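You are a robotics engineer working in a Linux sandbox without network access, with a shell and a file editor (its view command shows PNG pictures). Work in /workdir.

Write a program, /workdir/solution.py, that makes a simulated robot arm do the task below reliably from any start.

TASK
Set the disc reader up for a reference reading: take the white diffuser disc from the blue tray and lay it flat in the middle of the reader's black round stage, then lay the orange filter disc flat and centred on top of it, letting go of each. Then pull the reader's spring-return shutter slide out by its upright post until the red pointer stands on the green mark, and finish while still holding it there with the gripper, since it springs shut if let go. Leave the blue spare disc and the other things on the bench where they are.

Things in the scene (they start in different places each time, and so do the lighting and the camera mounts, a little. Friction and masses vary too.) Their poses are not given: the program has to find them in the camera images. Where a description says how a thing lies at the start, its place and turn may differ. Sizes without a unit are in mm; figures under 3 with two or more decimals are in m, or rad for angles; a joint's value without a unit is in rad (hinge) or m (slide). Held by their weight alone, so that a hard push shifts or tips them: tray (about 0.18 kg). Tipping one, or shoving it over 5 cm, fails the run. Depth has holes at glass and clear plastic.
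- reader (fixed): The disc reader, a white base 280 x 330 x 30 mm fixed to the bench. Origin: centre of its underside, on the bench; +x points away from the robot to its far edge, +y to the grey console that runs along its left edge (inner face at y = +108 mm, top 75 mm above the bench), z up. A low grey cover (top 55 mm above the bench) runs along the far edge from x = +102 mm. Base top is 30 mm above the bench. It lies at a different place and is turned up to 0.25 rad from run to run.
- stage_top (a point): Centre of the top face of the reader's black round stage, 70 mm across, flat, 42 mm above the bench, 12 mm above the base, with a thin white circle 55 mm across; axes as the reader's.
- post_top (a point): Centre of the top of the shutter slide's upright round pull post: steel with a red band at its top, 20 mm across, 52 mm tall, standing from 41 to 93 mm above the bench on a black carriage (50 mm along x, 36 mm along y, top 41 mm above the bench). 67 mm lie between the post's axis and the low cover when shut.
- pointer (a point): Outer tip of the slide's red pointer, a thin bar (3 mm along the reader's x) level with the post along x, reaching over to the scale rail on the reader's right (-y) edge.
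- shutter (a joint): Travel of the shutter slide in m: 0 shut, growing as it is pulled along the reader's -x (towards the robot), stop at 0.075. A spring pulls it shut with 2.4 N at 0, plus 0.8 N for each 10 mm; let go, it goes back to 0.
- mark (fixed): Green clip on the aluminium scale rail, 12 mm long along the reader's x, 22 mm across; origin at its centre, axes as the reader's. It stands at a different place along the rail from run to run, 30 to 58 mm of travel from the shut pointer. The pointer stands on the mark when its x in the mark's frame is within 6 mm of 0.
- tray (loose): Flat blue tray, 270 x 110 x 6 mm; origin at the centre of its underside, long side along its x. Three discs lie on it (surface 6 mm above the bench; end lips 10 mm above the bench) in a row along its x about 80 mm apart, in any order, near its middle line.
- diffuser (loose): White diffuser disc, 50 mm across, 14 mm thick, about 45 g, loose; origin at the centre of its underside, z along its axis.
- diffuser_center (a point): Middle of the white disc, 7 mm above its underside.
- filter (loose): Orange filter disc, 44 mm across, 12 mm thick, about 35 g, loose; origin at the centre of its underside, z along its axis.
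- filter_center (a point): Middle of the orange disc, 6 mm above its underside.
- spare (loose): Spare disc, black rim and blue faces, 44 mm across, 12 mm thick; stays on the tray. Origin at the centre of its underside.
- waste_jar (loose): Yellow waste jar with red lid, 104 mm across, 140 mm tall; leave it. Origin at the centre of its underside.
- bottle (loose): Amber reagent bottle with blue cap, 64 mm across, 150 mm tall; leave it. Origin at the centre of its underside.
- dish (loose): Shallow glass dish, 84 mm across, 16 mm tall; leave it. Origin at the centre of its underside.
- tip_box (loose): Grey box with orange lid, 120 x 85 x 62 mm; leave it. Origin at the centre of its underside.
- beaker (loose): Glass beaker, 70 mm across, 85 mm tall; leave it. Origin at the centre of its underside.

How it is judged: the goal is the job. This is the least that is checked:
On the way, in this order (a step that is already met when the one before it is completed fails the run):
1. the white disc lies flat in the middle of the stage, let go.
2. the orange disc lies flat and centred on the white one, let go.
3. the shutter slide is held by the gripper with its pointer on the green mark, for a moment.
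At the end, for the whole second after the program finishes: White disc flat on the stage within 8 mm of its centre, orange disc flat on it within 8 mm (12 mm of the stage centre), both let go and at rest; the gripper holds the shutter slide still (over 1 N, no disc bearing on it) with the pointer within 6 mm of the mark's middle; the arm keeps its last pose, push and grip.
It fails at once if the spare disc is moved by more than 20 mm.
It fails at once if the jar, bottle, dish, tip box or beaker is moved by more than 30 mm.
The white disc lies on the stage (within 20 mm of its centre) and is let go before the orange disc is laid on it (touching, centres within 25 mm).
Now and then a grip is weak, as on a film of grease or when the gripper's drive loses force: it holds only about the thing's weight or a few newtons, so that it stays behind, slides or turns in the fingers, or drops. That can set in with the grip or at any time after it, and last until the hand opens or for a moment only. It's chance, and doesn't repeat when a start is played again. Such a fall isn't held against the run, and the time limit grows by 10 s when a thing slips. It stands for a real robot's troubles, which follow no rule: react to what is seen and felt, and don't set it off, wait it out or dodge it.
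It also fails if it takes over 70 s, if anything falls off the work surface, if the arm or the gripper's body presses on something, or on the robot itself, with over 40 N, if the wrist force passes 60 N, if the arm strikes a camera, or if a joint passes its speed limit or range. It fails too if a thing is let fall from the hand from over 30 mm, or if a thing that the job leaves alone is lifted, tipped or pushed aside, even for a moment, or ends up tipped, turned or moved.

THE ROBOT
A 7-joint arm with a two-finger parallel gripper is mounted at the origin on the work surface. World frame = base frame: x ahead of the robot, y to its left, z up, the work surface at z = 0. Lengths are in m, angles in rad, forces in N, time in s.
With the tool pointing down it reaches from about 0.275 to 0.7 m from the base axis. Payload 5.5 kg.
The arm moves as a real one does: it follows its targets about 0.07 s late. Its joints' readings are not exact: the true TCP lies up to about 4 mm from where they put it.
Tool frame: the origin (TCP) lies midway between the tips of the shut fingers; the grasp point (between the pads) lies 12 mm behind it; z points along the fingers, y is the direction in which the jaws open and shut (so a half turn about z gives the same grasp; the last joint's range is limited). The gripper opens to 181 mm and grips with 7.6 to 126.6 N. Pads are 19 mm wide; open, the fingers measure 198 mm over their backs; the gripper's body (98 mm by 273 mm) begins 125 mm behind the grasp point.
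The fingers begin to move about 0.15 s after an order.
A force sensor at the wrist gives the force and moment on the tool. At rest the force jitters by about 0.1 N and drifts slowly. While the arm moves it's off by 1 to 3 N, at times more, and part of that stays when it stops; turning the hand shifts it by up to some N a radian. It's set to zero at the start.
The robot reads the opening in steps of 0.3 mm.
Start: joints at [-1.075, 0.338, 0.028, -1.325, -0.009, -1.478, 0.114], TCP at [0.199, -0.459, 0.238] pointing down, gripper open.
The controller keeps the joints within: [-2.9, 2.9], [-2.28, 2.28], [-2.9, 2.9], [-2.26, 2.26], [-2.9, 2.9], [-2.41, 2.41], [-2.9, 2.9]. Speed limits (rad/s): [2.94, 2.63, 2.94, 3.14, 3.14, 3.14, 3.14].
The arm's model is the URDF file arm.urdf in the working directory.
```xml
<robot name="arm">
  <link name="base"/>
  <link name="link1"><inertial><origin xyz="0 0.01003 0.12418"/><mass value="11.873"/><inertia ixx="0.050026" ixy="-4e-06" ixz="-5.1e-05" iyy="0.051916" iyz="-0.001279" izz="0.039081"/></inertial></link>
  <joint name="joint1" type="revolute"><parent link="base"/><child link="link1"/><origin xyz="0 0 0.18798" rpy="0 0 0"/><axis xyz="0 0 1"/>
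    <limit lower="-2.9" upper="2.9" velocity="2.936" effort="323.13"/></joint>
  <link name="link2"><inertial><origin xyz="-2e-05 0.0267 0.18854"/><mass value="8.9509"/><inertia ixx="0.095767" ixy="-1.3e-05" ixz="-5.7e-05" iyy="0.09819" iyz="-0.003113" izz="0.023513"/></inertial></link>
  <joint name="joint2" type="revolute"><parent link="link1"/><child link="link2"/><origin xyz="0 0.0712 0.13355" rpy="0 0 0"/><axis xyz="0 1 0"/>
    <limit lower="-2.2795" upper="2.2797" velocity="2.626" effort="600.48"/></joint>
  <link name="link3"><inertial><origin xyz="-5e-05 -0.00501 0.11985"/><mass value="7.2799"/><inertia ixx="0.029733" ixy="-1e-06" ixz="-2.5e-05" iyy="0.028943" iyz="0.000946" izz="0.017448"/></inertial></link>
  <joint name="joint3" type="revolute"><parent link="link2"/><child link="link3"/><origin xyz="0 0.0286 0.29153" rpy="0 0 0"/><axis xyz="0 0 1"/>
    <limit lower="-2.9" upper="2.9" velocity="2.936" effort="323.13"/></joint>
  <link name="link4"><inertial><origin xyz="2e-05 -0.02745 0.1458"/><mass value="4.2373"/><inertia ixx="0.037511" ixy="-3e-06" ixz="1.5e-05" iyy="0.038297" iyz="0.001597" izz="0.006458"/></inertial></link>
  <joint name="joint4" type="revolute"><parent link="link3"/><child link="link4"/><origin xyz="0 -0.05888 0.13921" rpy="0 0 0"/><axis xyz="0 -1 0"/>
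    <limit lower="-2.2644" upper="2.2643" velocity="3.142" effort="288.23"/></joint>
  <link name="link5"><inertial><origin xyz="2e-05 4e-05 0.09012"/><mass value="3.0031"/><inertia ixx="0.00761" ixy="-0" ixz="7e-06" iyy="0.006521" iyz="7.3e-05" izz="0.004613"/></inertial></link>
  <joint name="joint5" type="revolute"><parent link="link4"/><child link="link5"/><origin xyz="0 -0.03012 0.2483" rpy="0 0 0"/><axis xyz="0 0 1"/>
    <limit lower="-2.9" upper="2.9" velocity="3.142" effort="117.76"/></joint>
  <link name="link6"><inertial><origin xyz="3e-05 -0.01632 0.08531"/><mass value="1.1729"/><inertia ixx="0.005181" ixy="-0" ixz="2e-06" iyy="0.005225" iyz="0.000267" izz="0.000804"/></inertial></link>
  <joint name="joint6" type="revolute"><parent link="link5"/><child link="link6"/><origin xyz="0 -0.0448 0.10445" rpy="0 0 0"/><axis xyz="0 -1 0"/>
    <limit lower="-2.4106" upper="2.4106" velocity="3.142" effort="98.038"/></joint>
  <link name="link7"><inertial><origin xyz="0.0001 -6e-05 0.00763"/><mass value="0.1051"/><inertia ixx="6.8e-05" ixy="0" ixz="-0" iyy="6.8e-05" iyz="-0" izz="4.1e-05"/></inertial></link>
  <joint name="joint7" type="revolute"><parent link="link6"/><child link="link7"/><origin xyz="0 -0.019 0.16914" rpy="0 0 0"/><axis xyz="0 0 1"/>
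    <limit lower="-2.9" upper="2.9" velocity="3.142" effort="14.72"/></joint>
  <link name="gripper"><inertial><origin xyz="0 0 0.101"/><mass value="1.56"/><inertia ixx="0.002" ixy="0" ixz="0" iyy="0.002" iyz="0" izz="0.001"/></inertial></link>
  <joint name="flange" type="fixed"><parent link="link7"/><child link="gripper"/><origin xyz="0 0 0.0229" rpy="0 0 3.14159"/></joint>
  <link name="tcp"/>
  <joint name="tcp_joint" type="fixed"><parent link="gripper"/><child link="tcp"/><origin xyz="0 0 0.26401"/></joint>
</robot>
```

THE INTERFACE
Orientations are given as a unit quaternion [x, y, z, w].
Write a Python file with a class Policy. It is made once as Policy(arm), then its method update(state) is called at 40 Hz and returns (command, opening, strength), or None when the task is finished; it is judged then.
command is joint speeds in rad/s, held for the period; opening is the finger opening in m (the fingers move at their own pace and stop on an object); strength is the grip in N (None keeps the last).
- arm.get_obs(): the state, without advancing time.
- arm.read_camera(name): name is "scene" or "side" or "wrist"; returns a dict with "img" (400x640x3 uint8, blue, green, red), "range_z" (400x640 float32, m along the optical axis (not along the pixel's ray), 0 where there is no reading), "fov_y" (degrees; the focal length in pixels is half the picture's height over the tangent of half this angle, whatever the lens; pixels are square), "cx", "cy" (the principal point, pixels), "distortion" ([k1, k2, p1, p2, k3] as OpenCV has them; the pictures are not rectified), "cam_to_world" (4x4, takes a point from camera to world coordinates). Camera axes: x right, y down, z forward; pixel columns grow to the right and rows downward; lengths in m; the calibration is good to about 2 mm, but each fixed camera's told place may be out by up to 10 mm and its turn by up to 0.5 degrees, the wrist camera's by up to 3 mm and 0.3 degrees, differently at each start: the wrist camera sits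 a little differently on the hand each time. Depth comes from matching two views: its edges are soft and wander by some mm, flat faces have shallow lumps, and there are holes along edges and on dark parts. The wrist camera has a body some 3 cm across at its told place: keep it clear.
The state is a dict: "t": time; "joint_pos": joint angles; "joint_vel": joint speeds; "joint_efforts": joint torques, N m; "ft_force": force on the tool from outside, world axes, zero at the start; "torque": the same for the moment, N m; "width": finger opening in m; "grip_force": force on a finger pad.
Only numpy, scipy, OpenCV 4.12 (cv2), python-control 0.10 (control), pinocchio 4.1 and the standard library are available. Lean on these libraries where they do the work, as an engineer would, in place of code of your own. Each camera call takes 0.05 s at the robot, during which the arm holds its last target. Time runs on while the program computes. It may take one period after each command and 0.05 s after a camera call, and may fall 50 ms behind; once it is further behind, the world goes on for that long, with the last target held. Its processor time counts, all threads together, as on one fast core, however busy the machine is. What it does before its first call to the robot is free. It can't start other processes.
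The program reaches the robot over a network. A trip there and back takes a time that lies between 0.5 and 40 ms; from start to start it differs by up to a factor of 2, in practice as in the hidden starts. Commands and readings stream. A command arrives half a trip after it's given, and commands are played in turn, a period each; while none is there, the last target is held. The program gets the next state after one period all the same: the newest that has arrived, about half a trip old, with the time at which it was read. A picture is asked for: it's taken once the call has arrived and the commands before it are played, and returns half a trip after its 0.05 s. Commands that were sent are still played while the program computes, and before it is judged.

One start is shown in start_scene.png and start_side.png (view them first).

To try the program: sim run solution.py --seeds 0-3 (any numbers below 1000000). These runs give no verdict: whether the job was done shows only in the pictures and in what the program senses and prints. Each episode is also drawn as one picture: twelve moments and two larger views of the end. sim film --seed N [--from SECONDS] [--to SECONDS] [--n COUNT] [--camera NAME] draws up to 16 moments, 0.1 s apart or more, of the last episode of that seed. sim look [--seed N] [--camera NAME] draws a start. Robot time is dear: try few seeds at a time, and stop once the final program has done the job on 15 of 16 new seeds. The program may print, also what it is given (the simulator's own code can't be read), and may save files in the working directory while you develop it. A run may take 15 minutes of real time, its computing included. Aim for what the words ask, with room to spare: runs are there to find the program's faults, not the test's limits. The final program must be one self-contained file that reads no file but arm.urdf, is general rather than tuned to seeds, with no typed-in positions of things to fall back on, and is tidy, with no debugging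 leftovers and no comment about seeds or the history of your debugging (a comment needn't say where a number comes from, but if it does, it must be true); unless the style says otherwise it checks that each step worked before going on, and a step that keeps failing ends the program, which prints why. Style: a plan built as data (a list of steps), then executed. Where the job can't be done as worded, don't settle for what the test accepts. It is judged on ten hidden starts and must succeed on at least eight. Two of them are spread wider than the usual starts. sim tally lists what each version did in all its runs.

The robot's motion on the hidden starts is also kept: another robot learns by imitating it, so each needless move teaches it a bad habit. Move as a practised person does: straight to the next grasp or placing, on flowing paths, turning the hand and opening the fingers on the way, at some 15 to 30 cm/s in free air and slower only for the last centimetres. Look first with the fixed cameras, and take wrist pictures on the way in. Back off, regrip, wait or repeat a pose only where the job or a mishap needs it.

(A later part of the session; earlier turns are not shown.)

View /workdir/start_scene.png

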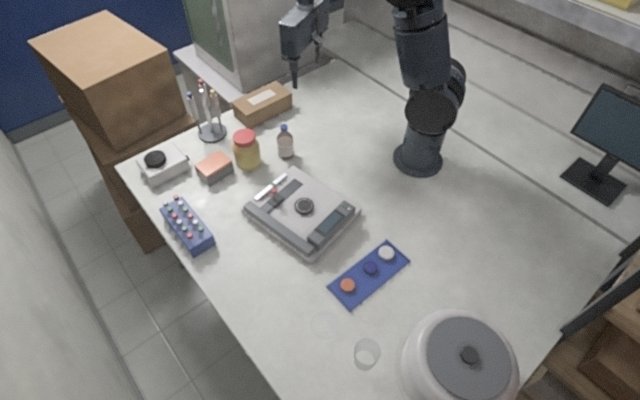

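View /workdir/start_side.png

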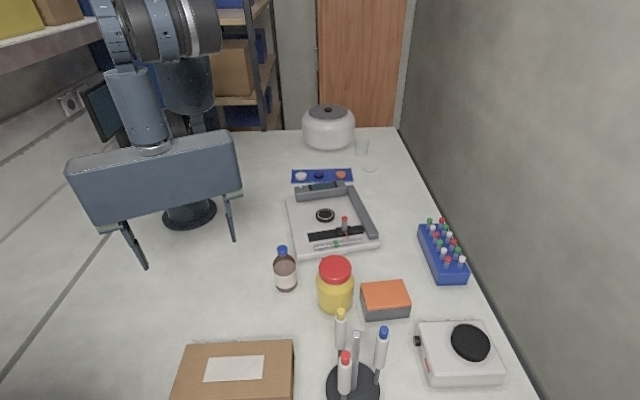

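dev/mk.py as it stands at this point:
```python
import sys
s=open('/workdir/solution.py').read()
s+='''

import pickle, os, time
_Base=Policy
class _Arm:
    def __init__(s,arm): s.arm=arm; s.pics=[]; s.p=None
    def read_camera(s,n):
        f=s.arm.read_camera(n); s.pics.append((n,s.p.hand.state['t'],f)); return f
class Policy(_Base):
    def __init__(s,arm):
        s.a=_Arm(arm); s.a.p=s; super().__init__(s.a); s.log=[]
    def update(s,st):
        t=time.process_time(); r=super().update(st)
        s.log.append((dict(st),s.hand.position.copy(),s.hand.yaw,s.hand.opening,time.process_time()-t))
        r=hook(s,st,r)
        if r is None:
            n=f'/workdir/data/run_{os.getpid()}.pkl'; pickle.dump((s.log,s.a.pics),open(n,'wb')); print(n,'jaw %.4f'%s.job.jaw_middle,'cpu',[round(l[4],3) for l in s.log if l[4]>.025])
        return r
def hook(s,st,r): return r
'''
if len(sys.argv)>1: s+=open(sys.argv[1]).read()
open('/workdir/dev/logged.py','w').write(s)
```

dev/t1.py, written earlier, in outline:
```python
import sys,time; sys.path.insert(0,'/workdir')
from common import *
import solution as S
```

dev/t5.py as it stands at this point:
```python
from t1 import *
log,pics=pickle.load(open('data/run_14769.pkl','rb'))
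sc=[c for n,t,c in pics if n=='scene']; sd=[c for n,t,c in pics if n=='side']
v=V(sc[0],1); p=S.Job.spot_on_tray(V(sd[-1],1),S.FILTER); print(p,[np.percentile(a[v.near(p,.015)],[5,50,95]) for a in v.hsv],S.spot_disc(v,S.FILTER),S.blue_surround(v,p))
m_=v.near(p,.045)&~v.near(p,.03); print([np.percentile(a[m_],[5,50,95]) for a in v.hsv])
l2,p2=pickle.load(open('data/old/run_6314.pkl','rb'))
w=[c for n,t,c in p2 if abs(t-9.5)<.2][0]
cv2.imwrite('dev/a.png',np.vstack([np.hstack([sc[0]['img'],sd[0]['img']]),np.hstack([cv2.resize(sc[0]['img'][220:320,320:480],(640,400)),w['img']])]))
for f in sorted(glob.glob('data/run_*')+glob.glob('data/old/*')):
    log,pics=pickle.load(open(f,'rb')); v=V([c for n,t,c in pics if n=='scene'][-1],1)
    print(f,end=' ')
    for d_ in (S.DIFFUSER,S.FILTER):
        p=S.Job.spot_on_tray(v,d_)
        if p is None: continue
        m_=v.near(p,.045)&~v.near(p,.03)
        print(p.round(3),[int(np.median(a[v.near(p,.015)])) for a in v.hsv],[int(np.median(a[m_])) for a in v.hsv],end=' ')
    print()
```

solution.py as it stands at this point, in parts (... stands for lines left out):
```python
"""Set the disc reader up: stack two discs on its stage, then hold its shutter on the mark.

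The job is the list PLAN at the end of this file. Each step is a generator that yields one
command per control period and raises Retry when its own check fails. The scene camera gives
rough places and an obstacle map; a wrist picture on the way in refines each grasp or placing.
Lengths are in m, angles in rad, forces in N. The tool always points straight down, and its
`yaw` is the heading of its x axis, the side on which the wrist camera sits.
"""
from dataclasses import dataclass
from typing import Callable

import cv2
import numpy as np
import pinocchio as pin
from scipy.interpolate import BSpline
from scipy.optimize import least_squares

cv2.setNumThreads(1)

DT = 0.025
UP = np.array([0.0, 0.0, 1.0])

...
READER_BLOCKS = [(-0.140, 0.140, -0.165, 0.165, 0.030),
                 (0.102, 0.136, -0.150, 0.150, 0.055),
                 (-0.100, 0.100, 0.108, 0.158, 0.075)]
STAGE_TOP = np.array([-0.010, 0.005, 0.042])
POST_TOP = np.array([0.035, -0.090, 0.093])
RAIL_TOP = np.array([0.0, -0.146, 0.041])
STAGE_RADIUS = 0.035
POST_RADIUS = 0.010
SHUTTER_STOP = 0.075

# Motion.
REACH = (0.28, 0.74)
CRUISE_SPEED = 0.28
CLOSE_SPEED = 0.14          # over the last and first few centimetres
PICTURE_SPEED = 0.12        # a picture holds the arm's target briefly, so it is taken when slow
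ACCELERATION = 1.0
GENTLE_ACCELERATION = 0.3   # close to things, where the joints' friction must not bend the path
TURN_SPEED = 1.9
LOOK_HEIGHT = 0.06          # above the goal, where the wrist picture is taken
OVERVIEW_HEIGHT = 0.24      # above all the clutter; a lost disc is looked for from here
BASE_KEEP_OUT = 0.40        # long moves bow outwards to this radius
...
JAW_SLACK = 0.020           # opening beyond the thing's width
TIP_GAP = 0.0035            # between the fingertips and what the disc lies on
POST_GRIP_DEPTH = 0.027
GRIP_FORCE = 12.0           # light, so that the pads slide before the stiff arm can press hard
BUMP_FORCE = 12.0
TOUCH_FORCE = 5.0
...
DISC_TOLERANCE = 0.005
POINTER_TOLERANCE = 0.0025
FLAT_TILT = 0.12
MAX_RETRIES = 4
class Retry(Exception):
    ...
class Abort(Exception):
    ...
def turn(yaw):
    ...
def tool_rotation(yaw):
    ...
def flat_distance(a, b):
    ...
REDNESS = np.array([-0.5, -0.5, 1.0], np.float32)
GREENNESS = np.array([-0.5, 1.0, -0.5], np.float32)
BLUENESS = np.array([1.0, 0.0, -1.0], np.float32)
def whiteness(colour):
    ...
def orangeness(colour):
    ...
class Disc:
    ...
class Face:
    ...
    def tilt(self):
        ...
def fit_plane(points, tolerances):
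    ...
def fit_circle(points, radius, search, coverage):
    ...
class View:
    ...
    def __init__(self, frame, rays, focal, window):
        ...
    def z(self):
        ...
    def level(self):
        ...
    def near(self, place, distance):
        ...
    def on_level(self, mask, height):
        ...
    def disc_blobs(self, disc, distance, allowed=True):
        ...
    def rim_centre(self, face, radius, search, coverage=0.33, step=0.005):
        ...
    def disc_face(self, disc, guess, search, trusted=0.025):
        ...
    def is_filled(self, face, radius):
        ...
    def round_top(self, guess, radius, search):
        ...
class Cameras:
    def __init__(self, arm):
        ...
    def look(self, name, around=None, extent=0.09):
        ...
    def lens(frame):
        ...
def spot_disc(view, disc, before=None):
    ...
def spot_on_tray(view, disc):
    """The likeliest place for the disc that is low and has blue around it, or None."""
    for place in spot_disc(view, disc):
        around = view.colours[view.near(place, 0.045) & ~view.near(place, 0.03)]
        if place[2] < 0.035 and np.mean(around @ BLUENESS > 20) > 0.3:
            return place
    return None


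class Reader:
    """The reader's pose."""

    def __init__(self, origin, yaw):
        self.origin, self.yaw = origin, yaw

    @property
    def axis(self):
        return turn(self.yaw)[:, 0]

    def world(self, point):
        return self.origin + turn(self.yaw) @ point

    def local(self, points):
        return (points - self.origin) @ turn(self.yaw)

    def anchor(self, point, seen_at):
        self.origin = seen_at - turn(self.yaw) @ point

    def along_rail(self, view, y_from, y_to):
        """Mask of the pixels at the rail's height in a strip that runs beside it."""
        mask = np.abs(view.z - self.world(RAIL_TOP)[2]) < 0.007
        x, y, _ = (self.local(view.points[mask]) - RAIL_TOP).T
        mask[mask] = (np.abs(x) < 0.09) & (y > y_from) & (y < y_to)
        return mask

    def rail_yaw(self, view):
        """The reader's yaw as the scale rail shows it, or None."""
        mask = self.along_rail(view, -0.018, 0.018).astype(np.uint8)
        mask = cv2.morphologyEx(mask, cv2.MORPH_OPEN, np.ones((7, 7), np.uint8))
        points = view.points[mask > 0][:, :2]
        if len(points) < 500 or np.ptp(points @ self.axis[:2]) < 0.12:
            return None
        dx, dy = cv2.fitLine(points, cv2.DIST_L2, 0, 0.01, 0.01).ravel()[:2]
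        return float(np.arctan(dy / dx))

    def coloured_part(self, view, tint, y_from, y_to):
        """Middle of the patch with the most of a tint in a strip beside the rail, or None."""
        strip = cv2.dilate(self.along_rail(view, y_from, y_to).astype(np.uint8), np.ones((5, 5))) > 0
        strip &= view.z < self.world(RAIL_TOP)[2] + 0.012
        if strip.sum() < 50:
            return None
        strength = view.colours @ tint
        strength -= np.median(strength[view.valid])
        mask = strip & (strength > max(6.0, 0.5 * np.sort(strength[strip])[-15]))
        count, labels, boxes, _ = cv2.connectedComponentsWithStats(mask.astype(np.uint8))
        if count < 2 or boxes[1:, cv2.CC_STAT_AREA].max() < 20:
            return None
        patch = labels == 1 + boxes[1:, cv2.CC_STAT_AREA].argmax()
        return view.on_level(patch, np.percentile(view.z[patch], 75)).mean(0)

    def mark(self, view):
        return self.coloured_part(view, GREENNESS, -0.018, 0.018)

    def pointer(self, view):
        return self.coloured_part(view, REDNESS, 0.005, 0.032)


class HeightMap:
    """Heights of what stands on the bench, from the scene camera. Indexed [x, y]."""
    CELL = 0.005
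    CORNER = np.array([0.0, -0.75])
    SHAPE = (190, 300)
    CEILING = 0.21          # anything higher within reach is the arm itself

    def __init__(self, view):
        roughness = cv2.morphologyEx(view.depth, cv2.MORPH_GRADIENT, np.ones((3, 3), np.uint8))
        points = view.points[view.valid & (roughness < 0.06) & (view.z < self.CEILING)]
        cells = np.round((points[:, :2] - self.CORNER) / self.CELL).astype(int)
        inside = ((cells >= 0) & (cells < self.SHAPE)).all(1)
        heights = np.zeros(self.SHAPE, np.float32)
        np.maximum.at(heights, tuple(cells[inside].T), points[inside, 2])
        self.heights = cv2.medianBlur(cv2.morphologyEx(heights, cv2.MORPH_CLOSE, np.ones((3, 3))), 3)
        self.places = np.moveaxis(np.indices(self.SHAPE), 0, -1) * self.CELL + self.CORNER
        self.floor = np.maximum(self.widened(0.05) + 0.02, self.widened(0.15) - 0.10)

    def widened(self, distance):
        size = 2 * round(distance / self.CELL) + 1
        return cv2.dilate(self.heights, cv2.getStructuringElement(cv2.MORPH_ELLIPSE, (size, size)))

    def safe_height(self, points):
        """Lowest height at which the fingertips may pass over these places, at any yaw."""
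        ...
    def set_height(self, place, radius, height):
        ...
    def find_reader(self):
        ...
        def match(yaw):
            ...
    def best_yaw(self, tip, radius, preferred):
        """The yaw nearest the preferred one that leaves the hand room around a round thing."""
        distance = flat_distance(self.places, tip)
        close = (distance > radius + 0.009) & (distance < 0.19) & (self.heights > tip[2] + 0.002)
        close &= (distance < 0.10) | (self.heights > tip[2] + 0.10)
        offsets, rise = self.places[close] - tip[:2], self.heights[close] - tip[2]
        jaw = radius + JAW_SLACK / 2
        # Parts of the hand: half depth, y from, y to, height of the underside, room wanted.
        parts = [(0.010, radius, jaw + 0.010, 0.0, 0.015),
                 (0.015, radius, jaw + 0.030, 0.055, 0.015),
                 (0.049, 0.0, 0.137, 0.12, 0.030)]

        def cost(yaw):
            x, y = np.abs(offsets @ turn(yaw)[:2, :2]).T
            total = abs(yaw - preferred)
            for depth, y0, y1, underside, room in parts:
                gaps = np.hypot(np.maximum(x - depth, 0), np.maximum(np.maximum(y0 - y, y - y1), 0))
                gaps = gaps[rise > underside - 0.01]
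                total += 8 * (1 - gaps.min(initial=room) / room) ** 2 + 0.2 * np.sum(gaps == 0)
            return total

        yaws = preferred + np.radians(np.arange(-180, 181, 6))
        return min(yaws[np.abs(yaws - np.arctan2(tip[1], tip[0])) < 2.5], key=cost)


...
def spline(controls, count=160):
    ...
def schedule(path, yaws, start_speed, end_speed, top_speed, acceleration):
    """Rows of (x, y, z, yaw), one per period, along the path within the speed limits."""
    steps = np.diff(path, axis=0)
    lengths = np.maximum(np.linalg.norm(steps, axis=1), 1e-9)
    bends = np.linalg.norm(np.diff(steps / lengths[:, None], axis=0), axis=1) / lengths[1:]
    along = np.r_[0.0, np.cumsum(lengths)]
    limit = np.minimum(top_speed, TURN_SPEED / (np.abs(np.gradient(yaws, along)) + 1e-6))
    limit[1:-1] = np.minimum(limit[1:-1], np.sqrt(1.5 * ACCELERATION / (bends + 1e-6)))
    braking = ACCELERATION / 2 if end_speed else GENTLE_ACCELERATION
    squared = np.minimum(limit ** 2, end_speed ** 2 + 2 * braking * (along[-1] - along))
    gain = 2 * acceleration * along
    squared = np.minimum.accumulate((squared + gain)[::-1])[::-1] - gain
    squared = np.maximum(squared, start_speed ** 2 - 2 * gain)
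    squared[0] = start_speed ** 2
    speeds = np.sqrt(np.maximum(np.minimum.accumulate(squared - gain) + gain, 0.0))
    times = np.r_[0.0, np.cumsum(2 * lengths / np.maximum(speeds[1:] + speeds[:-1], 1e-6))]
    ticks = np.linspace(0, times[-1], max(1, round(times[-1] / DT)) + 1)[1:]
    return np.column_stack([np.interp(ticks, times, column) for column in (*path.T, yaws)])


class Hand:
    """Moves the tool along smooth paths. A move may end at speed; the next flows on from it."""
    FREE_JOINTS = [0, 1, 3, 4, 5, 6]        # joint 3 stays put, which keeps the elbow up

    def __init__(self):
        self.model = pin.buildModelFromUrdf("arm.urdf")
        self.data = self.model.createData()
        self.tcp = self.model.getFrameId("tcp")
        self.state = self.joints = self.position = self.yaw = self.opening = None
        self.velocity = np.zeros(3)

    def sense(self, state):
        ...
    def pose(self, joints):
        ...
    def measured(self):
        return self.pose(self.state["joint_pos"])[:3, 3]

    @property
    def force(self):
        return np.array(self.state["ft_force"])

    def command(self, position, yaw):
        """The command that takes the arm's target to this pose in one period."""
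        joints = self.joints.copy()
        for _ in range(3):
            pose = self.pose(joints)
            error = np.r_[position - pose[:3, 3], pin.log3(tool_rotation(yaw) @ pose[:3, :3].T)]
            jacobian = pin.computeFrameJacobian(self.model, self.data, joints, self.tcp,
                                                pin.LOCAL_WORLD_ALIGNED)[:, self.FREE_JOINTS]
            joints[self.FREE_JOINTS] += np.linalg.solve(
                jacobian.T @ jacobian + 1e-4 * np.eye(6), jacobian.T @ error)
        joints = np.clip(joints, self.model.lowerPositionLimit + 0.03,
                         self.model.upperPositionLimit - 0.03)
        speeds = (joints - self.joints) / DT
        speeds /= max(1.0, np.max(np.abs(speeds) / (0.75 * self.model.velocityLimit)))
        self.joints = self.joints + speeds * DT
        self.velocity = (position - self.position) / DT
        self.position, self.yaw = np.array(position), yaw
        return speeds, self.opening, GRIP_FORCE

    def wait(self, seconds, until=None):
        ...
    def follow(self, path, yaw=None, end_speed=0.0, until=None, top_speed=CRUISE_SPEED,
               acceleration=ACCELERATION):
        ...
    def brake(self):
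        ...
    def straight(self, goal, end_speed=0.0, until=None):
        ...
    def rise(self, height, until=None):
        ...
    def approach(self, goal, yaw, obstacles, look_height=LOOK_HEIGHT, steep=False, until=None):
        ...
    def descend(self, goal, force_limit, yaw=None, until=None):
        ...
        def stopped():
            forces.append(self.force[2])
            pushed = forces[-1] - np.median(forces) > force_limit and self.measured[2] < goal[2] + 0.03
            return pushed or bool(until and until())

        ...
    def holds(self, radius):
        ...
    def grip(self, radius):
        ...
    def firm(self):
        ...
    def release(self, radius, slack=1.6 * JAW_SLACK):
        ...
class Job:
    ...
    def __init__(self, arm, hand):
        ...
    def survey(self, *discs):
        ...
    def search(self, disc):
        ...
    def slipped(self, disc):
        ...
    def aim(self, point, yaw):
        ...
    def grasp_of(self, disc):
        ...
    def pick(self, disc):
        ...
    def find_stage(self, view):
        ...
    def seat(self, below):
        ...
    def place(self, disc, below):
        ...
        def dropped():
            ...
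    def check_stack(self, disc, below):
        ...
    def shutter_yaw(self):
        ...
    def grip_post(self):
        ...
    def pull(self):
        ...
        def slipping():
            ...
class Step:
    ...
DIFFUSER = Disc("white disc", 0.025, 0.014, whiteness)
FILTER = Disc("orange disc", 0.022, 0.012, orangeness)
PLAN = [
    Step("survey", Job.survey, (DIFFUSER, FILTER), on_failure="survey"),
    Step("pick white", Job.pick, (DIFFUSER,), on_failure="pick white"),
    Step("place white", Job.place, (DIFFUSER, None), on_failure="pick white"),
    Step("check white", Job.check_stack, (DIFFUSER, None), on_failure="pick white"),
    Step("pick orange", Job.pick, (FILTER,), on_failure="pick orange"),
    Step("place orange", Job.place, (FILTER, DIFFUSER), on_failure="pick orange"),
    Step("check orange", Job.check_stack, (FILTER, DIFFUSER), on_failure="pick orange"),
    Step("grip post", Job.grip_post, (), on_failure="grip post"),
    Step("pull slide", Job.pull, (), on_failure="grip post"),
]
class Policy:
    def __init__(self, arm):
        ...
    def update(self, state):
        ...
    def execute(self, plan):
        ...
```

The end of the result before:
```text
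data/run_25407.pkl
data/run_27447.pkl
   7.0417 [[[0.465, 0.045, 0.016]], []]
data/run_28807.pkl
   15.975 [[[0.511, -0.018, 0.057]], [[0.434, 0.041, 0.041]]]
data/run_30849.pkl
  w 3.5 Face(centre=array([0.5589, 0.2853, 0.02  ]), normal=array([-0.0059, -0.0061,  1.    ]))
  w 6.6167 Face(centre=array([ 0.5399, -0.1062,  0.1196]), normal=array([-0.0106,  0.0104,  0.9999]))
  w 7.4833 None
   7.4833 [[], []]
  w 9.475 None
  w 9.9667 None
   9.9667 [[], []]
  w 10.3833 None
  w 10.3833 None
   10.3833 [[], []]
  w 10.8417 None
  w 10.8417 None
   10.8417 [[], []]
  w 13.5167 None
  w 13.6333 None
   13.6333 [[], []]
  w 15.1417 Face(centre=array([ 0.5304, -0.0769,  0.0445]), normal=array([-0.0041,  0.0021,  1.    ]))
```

```bash
cd /workdir; mv data/run_* data/old; rm data/cnt/*; python - <<'E'
s=open('dev/hook.py').read()
s=s[:s.index('SC=[[')]+'''SC=[[(.05,'y',.10),(.043,'y',.235),(.02,'pull',.012)],
    [(.05,'y',.215),(.043,'y',.035)],
    [(.05,'y',.6),(.043,'y',.185)],
    [(.05,'y',.06),(.043,'y',.6)]]
'''
open('dev/hook.py','w').write(s)
E
python dev/mk.py dev/hook.py; for s in 33 34 35 36; do sim run dev/logged.py --seeds $s | cut -c1-110; done
```

```text
seed 33: ran (28.91 s, 0.06 s of it while the program computed)
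  peaks (forces smoothed over 0.04 s; joint_speed as a share of its limit): {'wrist_N': 24.84, 'joint_speed': 
  printed:
    scenario [(0.05, 'y', 0.1), (0.043, 'y', 0.235), (0.02, 'pull', 0.012)]
    inject y 6.4 [-0.013  0.096  0.124]
    7.0 s, place white: the white disc slipped out of the fingers
    white disc: 1.2 mm off centre, tilt 0.006 rad
    inject y 18.8 [-0.051  0.231  0.138]
    19.4 s, place orange: the orange disc slipped out of the fingers
    orange disc: 1.5 mm off centre, tilt 0.004 rad
    inject pull 26.3 [ 0.036 -0.09   0.066]
    pointer: +14.1 mm from the mark
    pointer: -0.1 mm from the mark
    Done after 27.6 s.
    /workdir/data/run_854.pkl jaw 0.0015 cpu [0.522, 0.046, 0.055, 0.083, 0.065, 0.041, 0.046, 0.065, 0.04, 0.
seed 33 drawn, picture: /workdir/pics/film_33_33.png
1 run
seed 34: ran (25.92 s, 0.05 s of it while the program computed)
  peaks (forces smoothed over 0.04 s; joint_speed as a share of its limit): {'wrist_N': 25.4, 'joint_speed': 0
  printed:
    scenario [(0.05, 'y', 0.215), (0.043, 'y', 0.035)]
    inject y 5.7 [0.109 0.21  0.124]
    6.3 s, place white: the white disc slipped out of the fingers
    white disc: 0.7 mm off centre, tilt 0.003 rad
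    inject y 16.6 [-0.003  0.03   0.127]
    orange disc: 10.5 mm off centre, tilt 0.004 rad
    18.2 s, check orange: the orange disc does not lie flat and centred
    orange disc: 1.0 mm off centre, tilt 0.003 rad
    pointer: +0.0 mm from the mark
    Done after 24.6 s.
    /workdir/data/run_3019.pkl jaw 0.0006 cpu [0.481, 0.044, 0.106, 0.039, 0.056, 0.07, 0.031, 0.059, 0.063, 0
seed 34 drawn, picture: /workdir/pics/film_34_34.png
1 run
seed 35: ran (25.61 s, 0.07 s of it while the program computed)
  peaks (forces smoothed over 0.04 s; joint_speed as a share of its limit): {'wrist_N': 25.6, 'joint_speed': 0
  printed:
    scenario [(0.05, 'y', 0.6), (0.043, 'y', 0.185)]
    inject y 5.0 [0.08  0.416 0.071]
    5.7 s, place white: the white disc slipped out of the fingers
    white disc: 1.8 mm off centre, tilt 0.005 rad
    inject y 15.9 [0.07  0.179 0.138]
    16.5 s, place orange: the orange disc slipped out of the fingers
    orange disc: 1.0 mm off centre, tilt 0.006 rad
    pointer: +0.4 mm from the mark
    Done after 24.3 s.
    /workdir/data/run_4319.pkl jaw 0.0017 cpu [0.522, 0.045, 0.111, 0.046, 0.055, 0.071, 0.038, 0.079, 0.04, 0
seed 35 drawn, picture: /workdir/pics/film_35_35.png
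1 run
seed 36: ran (26.01 s)
  peaks (forces smoothed over 0.04 s; joint_speed as a share of its limit): {'wrist_N': 23.64, 'joint_speed': 
  printed:
    scenario [(0.05, 'y', 0.06), (0.043, 'y', 0.6)]
    inject y 6.2 [-0.018  0.059  0.117]
    6.8 s, place white: the white disc slipped out of the fingers
    white disc: 1.4 mm off centre, tilt 0.007 rad
    inject y 15.5 [-0.008  0.476  0.076]
    16.1 s, place orange: the orange disc slipped out of the fingers
    orange disc: 1.6 mm off centre, tilt 0.008 rad
    pointer: +0.1 mm from the mark
    Done after 24.7 s.
    /workdir/data/run_5572.pkl jaw 0.0024 cpu [0.384, 0.034, 0.05, 0.111, 0.044, 0.051, 0.058, 0.05, 0.119, 0.
seed 36 drawn, picture: /workdir/pics/film_36_36.png
1 run
```

```bash
cd /workdir; python - <<'E'
s=open('solution.py').read()
def rep(a,b):
    global s
    assert s.count(a)==1,(s.count(a),a)
    s=s.replace(a,b)
def between(a,b,new):
    global s
    i=s.index(a); j=s.index(b,i); s=s[:i]+new+s[j:]
between("    def __init__(self, view):\n        roughness","        self.places =",'''    GLASS_HEIGHT = 0.085

    def __init__(self, view):
        roughness = cv2.morphologyEx(view.depth, cv2.MORPH_GRADIENT, np.ones((3, 3), np.uint8))
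        solid = self.raster(view.points[view.valid & (roughness < 0.06) & (view.z < self.CEILING)])
        self.heights = cv2.medianBlur(solid, 3)
        self.heights[self.glass(view) & (self.heights < self.GLASS_HEIGHT)] = self.GLASS_HEIGHT
''')
rep("the arm itself\n\n    GLASS","the arm itself\n    GLASS")
rep('''    def widened(self''','''    def raster(self, points):
        """The highest point in each cell, with small gaps closed."""
        cells = np.round((points[:, :2] - self.CORNER) / self.CELL).astype(int)
        inside = ((cells >= 0) & (cells < self.SHAPE)).all(1)
        heights = np.zeros(self.SHAPE, np.float32)
        np.maximum.at(heights, tuple(cells[inside].T), points[inside, 2])
        return cv2.morphologyEx(heights, cv2.MORPH_CLOSE, np.ones((3, 3)))

    def glass(self, view):
        """Cells where glassware may stand: both its foot and its top would lie in a depth hole."""
        holes = cv2.morphologyEx((~view.valid).astype(np.uint8), cv2.MORPH_OPEN, np.ones((3, 3)))
        holes = cv2.morphologyEx(holes, cv2.MORPH_CLOSE, np.ones((21, 21))) > 0
        foot, top = (self.raster(view.on_level(holes, z)) > 0 for z in (0.001, self.GLASS_HEIGHT))
        return foot & top

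    def widened(self''')
rep('''            pushed = forces[-1] - np.median(forces) > force_limit and self.measured[2] < goal[2] + 0.03
            return pushed or bool(until and until())
''','''            limit = force_limit if self.measured[2] < goal[2] + 0.03 else BUMP_FORCE
            return forces[-1] - np.median(forces) > limit or bool(until and until())
''')
rep("REACH = (0.28, 0.74)","REACH = (0.26, 0.77)")
rep('''        joints = self.joints.copy()
        for _ in range(3):
            pose = self.pose(joints)
            error = np.r_[position - pose[:3, 3],''','''        joints, target = self.joints.copy(), self.reachable(position)
        for _ in range(3):
            pose = self.pose(joints)
            error = np.r_[target - pose[:3, 3],''')
rep('''    def command(self''','''    def reachable(self, position):
        """The position, drawn in towards the base if it would stretch the elbow straight."""
        limit = np.sqrt(self.stretch ** 2 - (position[2] - self.level_height) ** 2)
        return np.r_[position[:2] * min(1.0, limit / np.hypot(*position[:2])), position[2]]

    def command(self''')
rep('''        self.state = self.joints''','''        upright = self.pose(pin.neutral(self.model))[2, 3]
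        shoulder, wrist = (self.data.oMi[joint].translation[2] for joint in (2, 6))
        self.stretch = 0.993 * (wrist - shoulder)
        self.level_height = shoulder - (upright - wrist)    # of the TCP, with the wrist at shoulder height
        self.state = self.joints''')
open('solution.py','w').write(s)
E
cat > dev/t8.py <<'E'
from t1 import *
ims=[]
for f in sorted(glob.glob('data/run_*')+glob.glob('data/old/*')):
    log,pics=pickle.load(open(f,'rb')); v=V(pics[0][2],1); H=S.HeightMap(v); r=H.find_reader()
    P=np.array([fk(l[0]['joint_pos'])[:3,3] for l in log if l[0]['t']<2.4]); 
    w=S.spot_on_tray(v,S.DIFFUSER); o=S.spot_on_tray(v,S.FILTER)
    print(f[-10:],r.origin[:2],'margin over floor %.3f'%(P[:,2]-H.safe_height(P)).min(),np.degrees([H.best_yaw(w-[0,0,.0105],.025,-1.16),H.best_yaw(o-[0,0,.0085],.022,r.yaw-1.57)]).round())
    ims.append(cv2.applyColorMap(np.clip(H.heights.T[::-1]*1400,0,255).astype(np.uint8),cv2.COLORMAP_TURBO))
cv2.imwrite('dev/a.png',np.vstack([np.hstack(ims[i:i+8]) for i in (0,8,16)]))
# kinematic dry run at the edges of the workspace
q0=log[0][0]['joint_pos']
for g in ([.70,.27,.01],[.66,.36,.01],[.25,.15,.01],[.2,.3,.01]):
    h=S.Hand(); st=dict(log[0][0]); h.sense(st); g=np.array(g); E=[];Q=[];Vv=[]
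    def run():
        yield from h.approach(g,-1.2,H,steep=True); yield from h.descend(g,99); print(' at goal',(h.pose(h.joints)[:3,3]-g).round(4),end='')
        yield from h.rise(.025); yield from h.approach(np.array([.42,-.05,.045]),-1.6,H)
    for v_,_,_ in run():
        st['joint_pos']=h.joints; E.append(np.linalg.norm(h.pose(h.joints)[:3,3]-h.position)); Q.append(h.joints); Vv.append(abs(v_).max())
    print(g,'err %.4f'%max(E),'vmax %.2f'%max(Vv),np.min(Q,0).round(2),np.max(Q,0).round(2))
E
python dev/t8.py
```

View /workdir/dev/a.png

```text
_10768.pkl [ 0.575 -0.1  ] margin over floor 0.061 [-66.  32.]
_10770.pkl [ 0.59 -0.06] margin over floor 0.098 [-30. -99.]
_10771.pkl [ 0.635 -0.13 ] margin over floor 0.119 [-54. -97.]
_10772.pkl [ 0.565 -0.195] margin over floor 0.066 [-102. -103.]
_12785.pkl [ 0.615 -0.105] margin over floor 0.122 [-66. -79.]
_12864.pkl [ 0.53 -0.08] margin over floor 0.057 [-66. -97.]
_12894.pkl [ 0.51  -0.095] margin over floor 0.054 [-66. -76.]
_13186.pkl [ 0.51 -0.18] margin over floor 0.050 [-66. -93.]
_14769.pkl [ 0.62 -0.14] margin over floor 0.145 [ -66. -102.]
_14913.pkl [ 0.485 -0.145] margin over floor 0.058 [-42. -90.]
_15368.pkl [ 0.49 -0.09] margin over floor 0.042 [-66. -88.]
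_15414.pkl [ 0.48  -0.195] margin over floor 0.058 [ -66. -101.]
_25407.pkl [ 0.545 -0.18 ] margin over floor 0.060 [-66. -27.]
_27447.pkl [ 0.545 -0.15 ] margin over floor 0.058 [-96. -89.]
_28807.pkl [ 0.52 -0.02] margin over floor 0.090 [-108.  -29.]
_30849.pkl [ 0.545 -0.15 ] margin over floor 0.055 [-66. -97.]
n_6313.pkl [ 0.565 -0.035] margin over floor 0.094 [-66. -98.]
n_6314.pkl [0.485 0.045] margin over floor 0.093 [ 18. -77.]
n_6316.pkl [ 0.485 -0.07 ] margin over floor 0.048 [ -66. -101.]
n_6317.pkl [ 0.57  -0.135] margin over floor 0.076 [-36. -87.]
n_3019.pkl [ 0.48  -0.095] margin over floor 0.051 [-12.  29.]
n_4319.pkl [ 0.54 -0.18] margin over floor 0.047 [-60. -77.]
n_5572.pkl [ 0.46 -0.19] margin over floor 0.053 [-102.  -33.]
un_854.pkl [ 0.545 -0.15 ] margin over floor 0.054 [-66. -97.]
 at goal [0. 0. 0.][0.7  0.27 0.01] err 0.0000 vmax 1.69 [-1.07  0.18  0.03 -1.8  -0.03 -1.67  0.12] [ 0.43  1.16  0.03 -0.35 -0.01 -1.06  1.74]
 at goal [0. 0. 0.][0.66 0.36 0.01] err 0.0000 vmax 1.67 [-1.07  0.13  0.03 -1.78 -0.03 -1.65  0.12] [ 0.56  1.17  0.03 -0.35 -0.   -1.06  1.82]
 at goal [0.0506 0.0447 0.0232][0.25 0.15 0.01] err 0.0714 vmax 1.00 [-1.07 -0.07  0.03 -2.23 -0.01 -1.47  0.12] [ 0.7   0.34  0.03 -1.33  0.   -0.65  1.93]
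 at goal [0. 0. 0.][0.2  0.3  0.01] err 0.0000 vmax 0.93 [-1.07 -0.03  0.03 -2.14 -0.01 -1.47  0.12] [ 1.11  0.34  0.03 -1.33  0.   -0.71  2.34]
```

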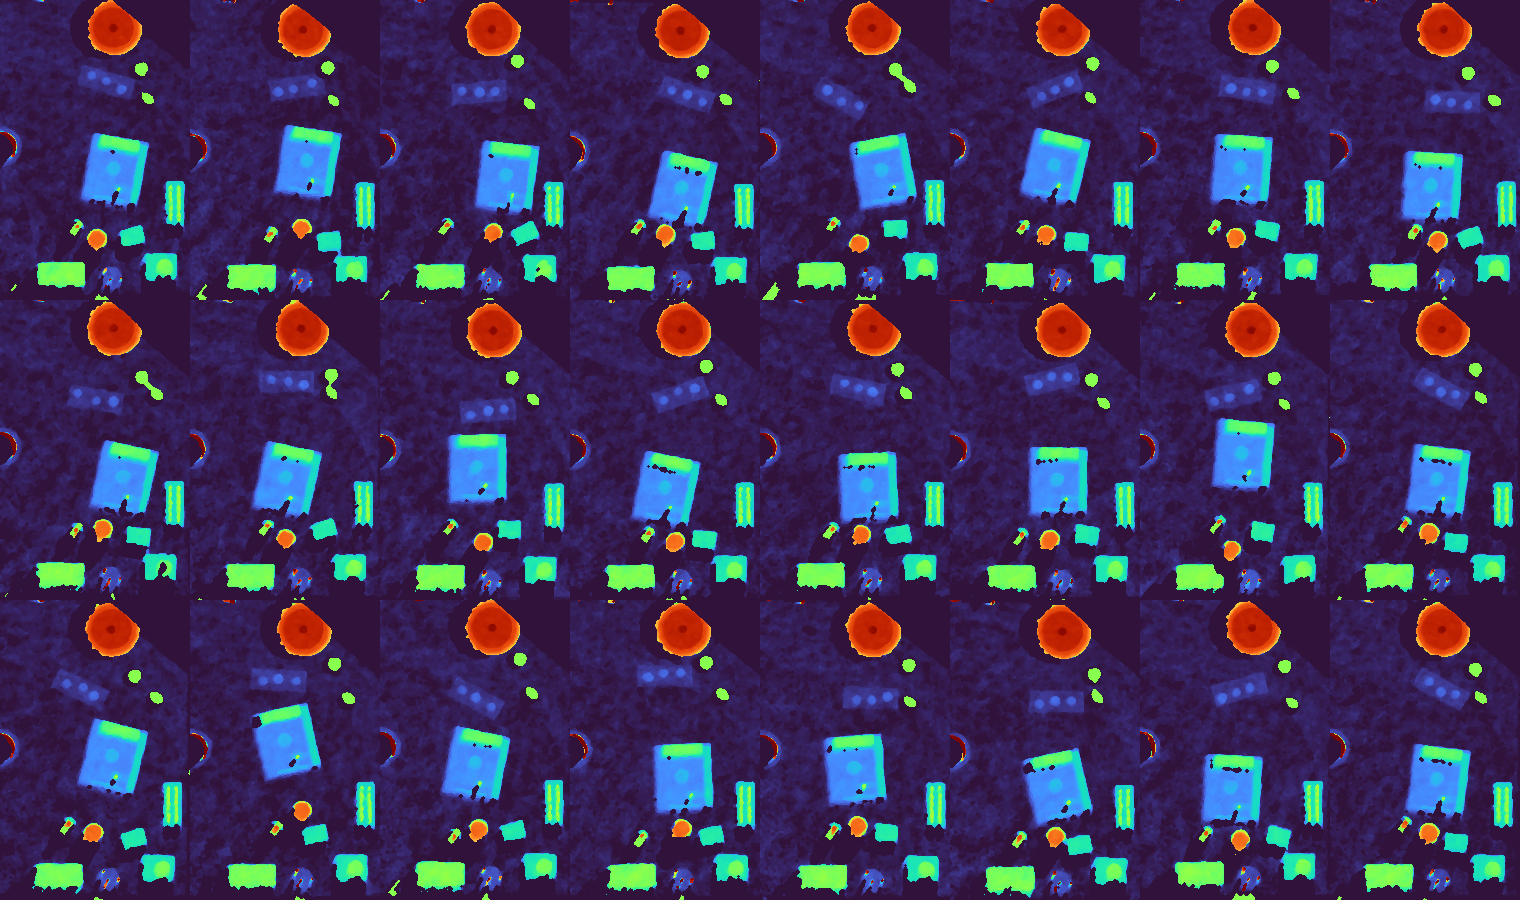

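```bash
cd /workdir; python - <<'E'
s=open('solution.py').read()
def rep(a,b):
    global s
    assert s.count(a)==1,(s.count(a),a)
    s=s.replace(a,b)
def between(a,b,new):
    global s
    i=s.index(a); j=s.index(b,i); s=s[:i]+new+s[j:]
between("        upright = self.pose","        self.state = self.joints",'''        self.lower = self.model.lowerPositionLimit + 0.04
        self.upper = self.model.upperPositionLimit - 0.04
        self.upper[3] = -0.35               # the elbow is never stretched straight
''')
between("    def reachable","    def command","")
between("        joints, target =","        speeds = (joints",'''        joints, free = self.joints.copy(), self.FREE_JOINTS
        for _ in range(2):
            pose = self.pose(joints)
            error = np.r_[position - pose[:3, 3], pin.log3(tool_rotation(yaw) @ pose[:3, :3].T)]
            jacobian = pin.computeFrameJacobian(self.model, self.data, joints, self.tcp,
                                                pin.LOCAL_WORLD_ALIGNED)[:, free]
            bounds = (self.lower - joints)[free], (self.upper - joints)[free]
            joints[free] += lsq_linear(self.WEIGHTS[:, None] * jacobian, self.WEIGHTS * error,
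                                       bounds, method="bvls").x
''')
rep("keeps the elbow up\n","keeps the elbow up\n    WEIGHTS = np.repeat([1.0, 0.03], 3)     # at the edge of reach the tool leans to hold its place\n")
rep("import least_squares","import least_squares, lsq_linear")
rep("The tool always points straight down, and its","The tool points straight down, and its")
rep("self.heights > tip[2] + 0.10)","self.heights > tip[2] + 0.09)")
between("        # Parts of the hand","\n        def cost",'''        # Pads, knuckles, slides and body: half depth, y from, y to, underside, room wanted.
        parts = [(0.010, radius, jaw + 0.010, 0.0, 0.013),
                 (0.015, radius, jaw + 0.030, 0.055, 0.015),
                 (0.026, 0.0, jaw + 0.062, 0.100, 0.020),
                 (0.049, 0.0, 0.137, 0.137, 0.025)]
''')
open('solution.py','w').write(s)
E
python dev/t8.py | cut -c1-200; sed -n '/^class Job/,$p' solution.py; awk 'length>105' solution.py; python -m pyflakes solution.py
```

```text
_10768.pkl [ 0.575 -0.1  ] margin over floor 0.061 [-66.  26.]
_10770.pkl [ 0.59 -0.06] margin over floor 0.098 [-48. -99.]
_10771.pkl [ 0.635 -0.13 ] margin over floor 0.119 [-60. -97.]
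_10772.pkl [ 0.565 -0.195] margin over floor 0.066 [-102. -103.]
_12785.pkl [ 0.615 -0.105] margin over floor 0.122 [-66. -79.]
_12864.pkl [ 0.53 -0.08] margin over floor 0.057 [-66. -97.]
_12894.pkl [ 0.51  -0.095] margin over floor 0.054 [-66. -76.]
_13186.pkl [ 0.51 -0.18] margin over floor 0.050 [-66. -93.]
_14769.pkl [ 0.62 -0.14] margin over floor 0.145 [ -66. -102.]
_14913.pkl [ 0.485 -0.145] margin over floor 0.058 [-36. -60.]
_15368.pkl [ 0.49 -0.09] margin over floor 0.042 [-66. -88.]
_15414.pkl [ 0.48  -0.195] margin over floor 0.058 [ -66. -101.]
_25407.pkl [ 0.545 -0.18 ] margin over floor 0.060 [-66. -27.]
_27447.pkl [ 0.545 -0.15 ] margin over floor 0.058 [-96. -89.]
_28807.pkl [ 0.52 -0.02] margin over floor 0.090 [-108.  -29.]
_30849.pkl [ 0.545 -0.15 ] margin over floor 0.055 [-66. -97.]
n_6313.pkl [ 0.565 -0.035] margin over floor 0.094 [-66. -98.]
n_6314.pkl [0.485 0.045] margin over floor 0.093 [ 18. -77.]
n_6316.pkl [ 0.485 -0.07 ] margin over floor 0.048 [ -66. -101.]
n_6317.pkl [ 0.57  -0.135] margin over floor 0.076 [-36. -87.]
n_3019.pkl [ 0.48  -0.095] margin over floor 0.051 [-18.  29.]
n_4319.pkl [ 0.54 -0.18] margin over floor 0.047 [-66. -77.]
n_5572.pkl [ 0.46 -0.19] margin over floor 0.053 [-102.  -33.]
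un_854.pkl [ 0.545 -0.15 ] margin over floor 0.054 [-66. -97.]
 at goal [-0. -0. -0.][0.7  0.27 0.01] err 0.0000 vmax 1.69 [-1.07  0.18  0.03 -1.8  -0.03 -1.67  0.12] [ 0.43  1.16  0.03 -0.35 -0.01 -1.06  1.74]
 at goal [-0. -0. -0.][0.66 0.36 0.01] err 0.0000 vmax 1.67 [-1.07  0.13  0.03 -1.78 -0.03 -1.65  0.12] [ 0.56  1.17  0.03 -0.35 -0.   -1.06  1.82]
 at goal [0.0001 0.0001 0.0001][0.25 0.15 0.01] err 0.0002 vmax 1.00 [-1.07 -0.07  0.03 -2.22 -0.01 -1.47  0.12] [ 0.68  0.34  0.03 -1.33  0.03 -0.76  1.91]
 at goal [-0. -0. -0.][0.2  0.3  0.01] err 0.0000 vmax 0.93 [-1.07 -0.03  0.03 -2.14 -0.01 -1.47  0.12] [ 1.11  0.34  0.03 -1.33  0.   -0.71  2.34]
class Job:
    """What is known about the bench, and the steps that act on it."""

    def __init__(self, arm, hand):
        self.cameras = Cameras(arm)
        self.hand = hand
        self.first_scene = self.obstacles = self.reader = self.camera_to_tool = None
        self.tops = {}              # each disc's top face as last seen
        self.lost = set()           # discs that slipped and must be looked for
        self.seats = {}             # each stacked disc's top centre relative to the stage's
        self.jaw_middle = 0.0       # tool y at which the wrist camera sees a gripped thing
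        self.mark = self.post = None

    def survey(self, *discs):
        """Find the reader and the discs with the fixed cameras."""
        yield from self.hand.wait(DT)
        scene = self.first_scene = self.cameras.look("scene")
        wrist = self.cameras.look("wrist")
        self.camera_to_tool = np.linalg.inv(wrist.pose) @ self.hand.pose(self.hand.state["joint_pos"])
        self.obstacles = HeightMap(scene)
        self.reader = self.obstacles.find_reader()
        if self.reader is None:
            raise Retry("the reader is not to be seen")
        for disc in discs:
            place = spot_on_tray(scene, disc)
            if place is None:
                place = spot_on_tray(self.cameras.look("side"), disc)
            if place is None:
                raise Retry(f"the {disc.name} is not to be seen on the tray")
            self.tops[disc] = Face(place, UP)

    def search(self, disc):
        """Find a disc that slipped: from where the hand is, then from farther back and up."""
        hand, last = self.hand, self.tops[disc].centre
        hand.opening = 2 * disc.radius + JAW_SLACK
        overview = np.r_[last[:2], OVERVIEW_HEIGHT] - 0.07 * tool_rotation(hand.yaw)[:, 0]
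        overview[:2] *= np.clip(np.hypot(*overview[:2]), BASE_KEEP_OUT, 0.65) / np.hypot(*overview[:2])
        for viewpoint in (np.r_[hand.position[:2], max(hand.position[2], last[2] + LOOK_HEIGHT)], overview):
            if np.linalg.norm(viewpoint - hand.position) > 0.01:
                corner = np.r_[hand.position[:2], (hand.position[2] + 2 * viewpoint[2]) / 3]
                yield from hand.follow(spline([hand.position, corner, viewpoint]))
            yield from hand.wait(0.8, lambda: hand.state["width"] > hand.opening - 0.005)
            face = self.cameras.look("wrist").disc_face(disc, last, 0.4, trusted=0.0)
            if face is None:
                places = spot_disc(self.cameras.look("scene"), disc, self.first_scene)
                face = Face(min(places, key=lambda p: flat_distance(p, last)), UP) if places else None
            if face:
                self.tops[disc] = face
                self.lost.discard(disc)
                return
        raise Retry(f"the {disc.name} is not to be found")

    def slipped(self, disc):
        """Stop, note where the disc left the hand, and send the plan back to picking it."""
        self.tops[disc] = Face(np.r_[self.hand.measured[:2], self.tops[disc].centre[2]], UP)
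        self.lost.add(disc)
        yield from self.hand.brake()
        raise Retry(f"the {disc.name} slipped out of the fingers")

    def aim(self, point, yaw):
        """Where the TCP must go to bring a point seen by the wrist camera between the jaws."""
        return point - tool_rotation(yaw)[:, 1] * self.jaw_middle

    def grasp_of(self, disc):
        """The fingertips' place and yaw for the disc; a leaning one is taken by its level axis."""
        face = self.tops[disc]
        tip = face.centre - face.normal * (disc.thickness - TIP_GAP)
        if face.tilt < 2 * FLAT_TILT:
            return tip, self.obstacles.best_yaw(tip, disc.radius, self.hand.yaw)
        slope, bearing = np.arctan2(face.normal[1], face.normal[0]), np.arctan2(tip[1], tip[0])
        return tip - TIP_GAP * UP, bearing + (slope - bearing + np.pi / 2) % np.pi - np.pi / 2

    def pick(self, disc):
        """Grip the disc across its rim and lift it."""
        hand = self.hand
        if disc in self.lost:
            yield from self.search(disc)
        self.seats.pop(disc, None)
        hand.opening = 2 * disc.radius + JAW_SLACK
        for _ in range(2):
            tip, yaw = self.grasp_of(disc)
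            yield from hand.approach(tip, yaw, self.obstacles, steep=True)
            expected = self.tops[disc]
            face = self.cameras.look("wrist", expected.centre).disc_face(disc, expected.centre, 0.04)
            if face is None:
                self.lost.add(disc)
                yield from hand.brake()
                raise Retry(f"the {disc.name} is not where it was seen")
            self.tops[disc] = face
            if face.tilt < expected.tilt + 2 * FLAT_TILT:
                break
            yield from hand.brake()
        self.obstacles.set_height(expected.centre, disc.radius + 0.008, face.centre[2] - disc.thickness)
        bumped = yield from hand.descend(self.aim(tip + face.centre - expected.centre, yaw), BUMP_FORCE)
        if bumped or not (yield from hand.grip(disc.radius)):
            self.lost.add(disc)
            raise Retry(f"no firm grip on the {disc.name}")
        if (yield from hand.rise(0.025, lambda: not hand.holds(disc.radius))):
            yield from self.slipped(disc)

    def find_stage(self, view):
        stage = view.round_top(self.reader.world(STAGE_TOP), STAGE_RADIUS, 0.028)
        if stage is not None:
            self.reader.anchor(STAGE_TOP, stage)
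        return stage

    def seat(self, below):
        """Middle of the surface that a disc is to lie on."""
        return self.reader.world(STAGE_TOP) + (self.seats[below] if below else 0.0)

    def place(self, disc, below):
        """Carry the disc to the stage, or onto the disc `below`, set it down and let go."""
        hand = self.hand

        def dropped():
            return not hand.holds(disc.radius)

        tip = self.seat(below) + TIP_GAP * UP
        yaw = self.obstacles.best_yaw(tip, STAGE_RADIUS, self.shutter_yaw())
        if (yield from hand.approach(tip, yaw, self.obstacles, until=dropped)):
            yield from self.slipped(disc)

        view = self.cameras.look("wrist", self.seat(below))
        self.find_stage(view)
        tool = view.pose @ self.camera_to_tool
        expected = tool[:3, 3] + (disc.thickness - TIP_GAP) * UP
        held = view.disc_face(disc, expected, 0.02)
        if held:
            self.jaw_middle = (held.centre - tool[:3, 3]) @ tool[:3, 1]
        else:
            held = Face(expected + tool[:3, 1] * self.jaw_middle, UP)
        underside = held.centre - held.normal * disc.thickness - tool[:3, 3]
        underside = tool_rotation(yaw) @ tool[:3, :3].T @ underside
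        low_edge = disc.radius * np.sin(held.tilt) if held.tilt > FLAT_TILT / 2 else 0.0
        goal = self.seat(below) - underside + low_edge * UP

        yield from hand.descend(goal, TOUCH_FORCE, until=dropped)
        if dropped() and hand.position[2] > goal[2] + 0.015:
            yield from self.slipped(disc)
        if hand.position[2] > goal[2] + 0.015:
            # Too high to let go: the touch may have been the force sensor's error.
            yield from hand.descend(goal, BUMP_FORCE, until=dropped)
        yield from hand.release(disc.radius)
        self.tops[disc] = Face(self.seat(below) + disc.thickness * UP, UP)

    def check_stack(self, disc, below):
        """See, on the way up, that the disc lies flat and centred."""
        hand = self.hand
        yield from hand.rise(0.04)
        view = self.cameras.look("wrist", self.seat(below))
        stage = self.find_stage(view)
        face = view.disc_face(disc, self.tops[disc].centre, 0.05)
        if face is None or stage is None:
            self.lost.add(disc)
            yield from hand.brake()
            raise Retry(f"the {disc.name} is not to be seen on the stage")
        self.tops[disc] = face
        lower = below and view.rim_centre(Face(self.seat(below), UP), below.radius, 0.014)
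        if lower and flat_distance(lower.centre, stage) > 0.008:
            raise Abort(f"the {below.name} has been knocked out of place under the {disc.name}")
        error = face.centre - self.seat(below) - disc.thickness * UP
        print(f"{disc.name}: {1e3 * np.hypot(*error[:2]):.1f} mm off centre, tilt {face.tilt:.3f} rad")
        if np.hypot(*error[:2]) > DISC_TOLERANCE or abs(error[2]) > 0.004 or face.tilt > FLAT_TILT:
            yield from hand.brake()
            raise Retry(f"the {disc.name} does not lie flat and centred")
        self.seats[disc] = face.centre - stage
        self.obstacles.set_height(face.centre, disc.radius, face.centre[2])

    def shutter_yaw(self):
        """Jaws along the slide, so that a pad bears the spring; camera over the scale."""
        return self.reader.yaw - np.pi / 2

    def grip_post(self):
        """Find the post and the mark, and grip the post."""
        hand, reader = self.hand, self.reader
        hand.opening = 2 * POST_RADIUS + 1.5 * JAW_SLACK
        yield from hand.approach(reader.world(POST_TOP) - POST_GRIP_DEPTH * UP, self.shutter_yaw(),
                                 self.obstacles, look_height=POST_GRIP_DEPTH + 0.02)
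        view = self.cameras.look("wrist", reader.world((POST_TOP + RAIL_TOP) / 2), 0.11)
        self.post = view.round_top(reader.world(POST_TOP), POST_RADIUS, 0.02)
        if self.post is not None:
            reader.anchor(POST_TOP, self.post)
            rail_yaw = reader.rail_yaw(view)
            if rail_yaw is not None:
                reader.yaw = rail_yaw
                reader.anchor(POST_TOP, self.post)
            self.mark = reader.mark(view)
        if self.post is None or self.mark is None:
            yield from hand.brake()
            raise Retry("the post or the mark is not to be seen")
        # Gripping a little on the open side keeps the jaws from forcing the slide against its stop.
        yaw = self.shutter_yaw()
        tip = self.aim(self.post - POST_GRIP_DEPTH * UP - 0.001 * reader.axis, yaw)
        bumped = yield from hand.descend(tip, BUMP_FORCE, yaw)
        if bumped or not (yield from hand.grip(POST_RADIUS)):
            raise Retry("no firm grip on the post")

    def pull(self):
        """Pull the slide until the pointer is seen on the mark; else ease it shut and let go."""
        hand, reader = self.hand, self.reader
        shut = hand.position

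        def slipping():
            return abs(hand.state["width"] - 2 * POST_RADIUS) > 0.003

        travel = (self.post - self.mark) @ reader.axis - 0.001
        for _ in range(3):
            goal = shut - np.clip(travel, 0.0, SHUTTER_STOP - 0.005) * reader.axis
            yield from hand.straight(goal, until=slipping)
            yield from hand.brake()
            yield from hand.wait(0.2)
            view = self.cameras.look("wrist", self.mark)
            pointer, mark = reader.pointer(view), reader.mark(view)
            yield from hand.wait(DT)
            if slipping() or not hand.firm() or pointer is None:
                break
            error = (pointer - (self.mark if mark is None else mark)) @ reader.axis
            print(f"pointer: {1e3 * error:+.1f} mm from the mark")
            if abs(error) < POINTER_TOLERANCE:
                return
            travel = (shut - hand.position) @ reader.axis + error
        if hand.state["width"] > POST_RADIUS:
            yield from hand.straight(shut)
        yield from hand.release(POST_RADIUS)
        raise Retry("the slide is not held on the mark")


# ---------------------------------------------------------------------------- the plan

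@dataclass(frozen=True)
class Step:
    name: str
    action: Callable
    arguments: tuple
    on_failure: str


DIFFUSER = Disc("white disc", 0.025, 0.014, whiteness)
FILTER = Disc("orange disc", 0.022, 0.012, orangeness)

PLAN = [
    Step("survey", Job.survey, (DIFFUSER, FILTER), on_failure="survey"),
    Step("pick white", Job.pick, (DIFFUSER,), on_failure="pick white"),
    Step("place white", Job.place, (DIFFUSER, None), on_failure="pick white"),
    Step("check white", Job.check_stack, (DIFFUSER, None), on_failure="pick white"),
    Step("pick orange", Job.pick, (FILTER,), on_failure="pick orange"),
    Step("place orange", Job.place, (FILTER, DIFFUSER), on_failure="pick orange"),
    Step("check orange", Job.check_stack, (FILTER, DIFFUSER), on_failure="pick orange"),
    Step("grip post", Job.grip_post, (), on_failure="grip post"),
    Step("pull slide", Job.pull, (), on_failure="grip post"),
]


class Policy:
    def __init__(self, arm):
        self.hand = Hand()
        self.job = Job(arm, self.hand)
        self.commands = self.execute(PLAN)

    def update(self, state):
        self.hand.sense(state)
        return next(self.commands, None)

    def execute(self, plan):
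        names = [step.name for step in plan]
        failures = dict.fromkeys(names, 0)
        index = 0
        while index < len(plan):
            step = plan[index]
            try:
                yield from step.action(self.job, *step.arguments)
                index += 1
            except Retry as reason:
                failures[step.name] += 1
                print(f"{self.hand.state['t']:.1f} s, {step.name}: {reason}")
                if failures[step.name] > MAX_RETRIES:
                    print(f"Giving up: '{step.name}' keeps failing.")
                    return
                index = names.index(step.on_failure)
            except Abort as reason:
                print(f"Giving up at '{step.name}': {reason}.")
                yield from self.hand.brake()
                return
        print(f"Done after {self.hand.state['t']:.1f} s.")
            middle = np.clip(np.array([y, x]) * focal / z + (frame["cy"], frame["cx"]), 0, rays.shape[:2])
            controls.insert(1, self.position + self.velocity / np.linalg.norm(self.velocity) * 0.2 * drop)
            yield from self.wait(1.0, lambda: self.state["grip_force"] > 0.2 or self.state["width"] < radius)
        for viewpoint in (np.r_[hand.position[:2], max(hand.position[2], last[2] + LOOK_HEIGHT)], overview):
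```

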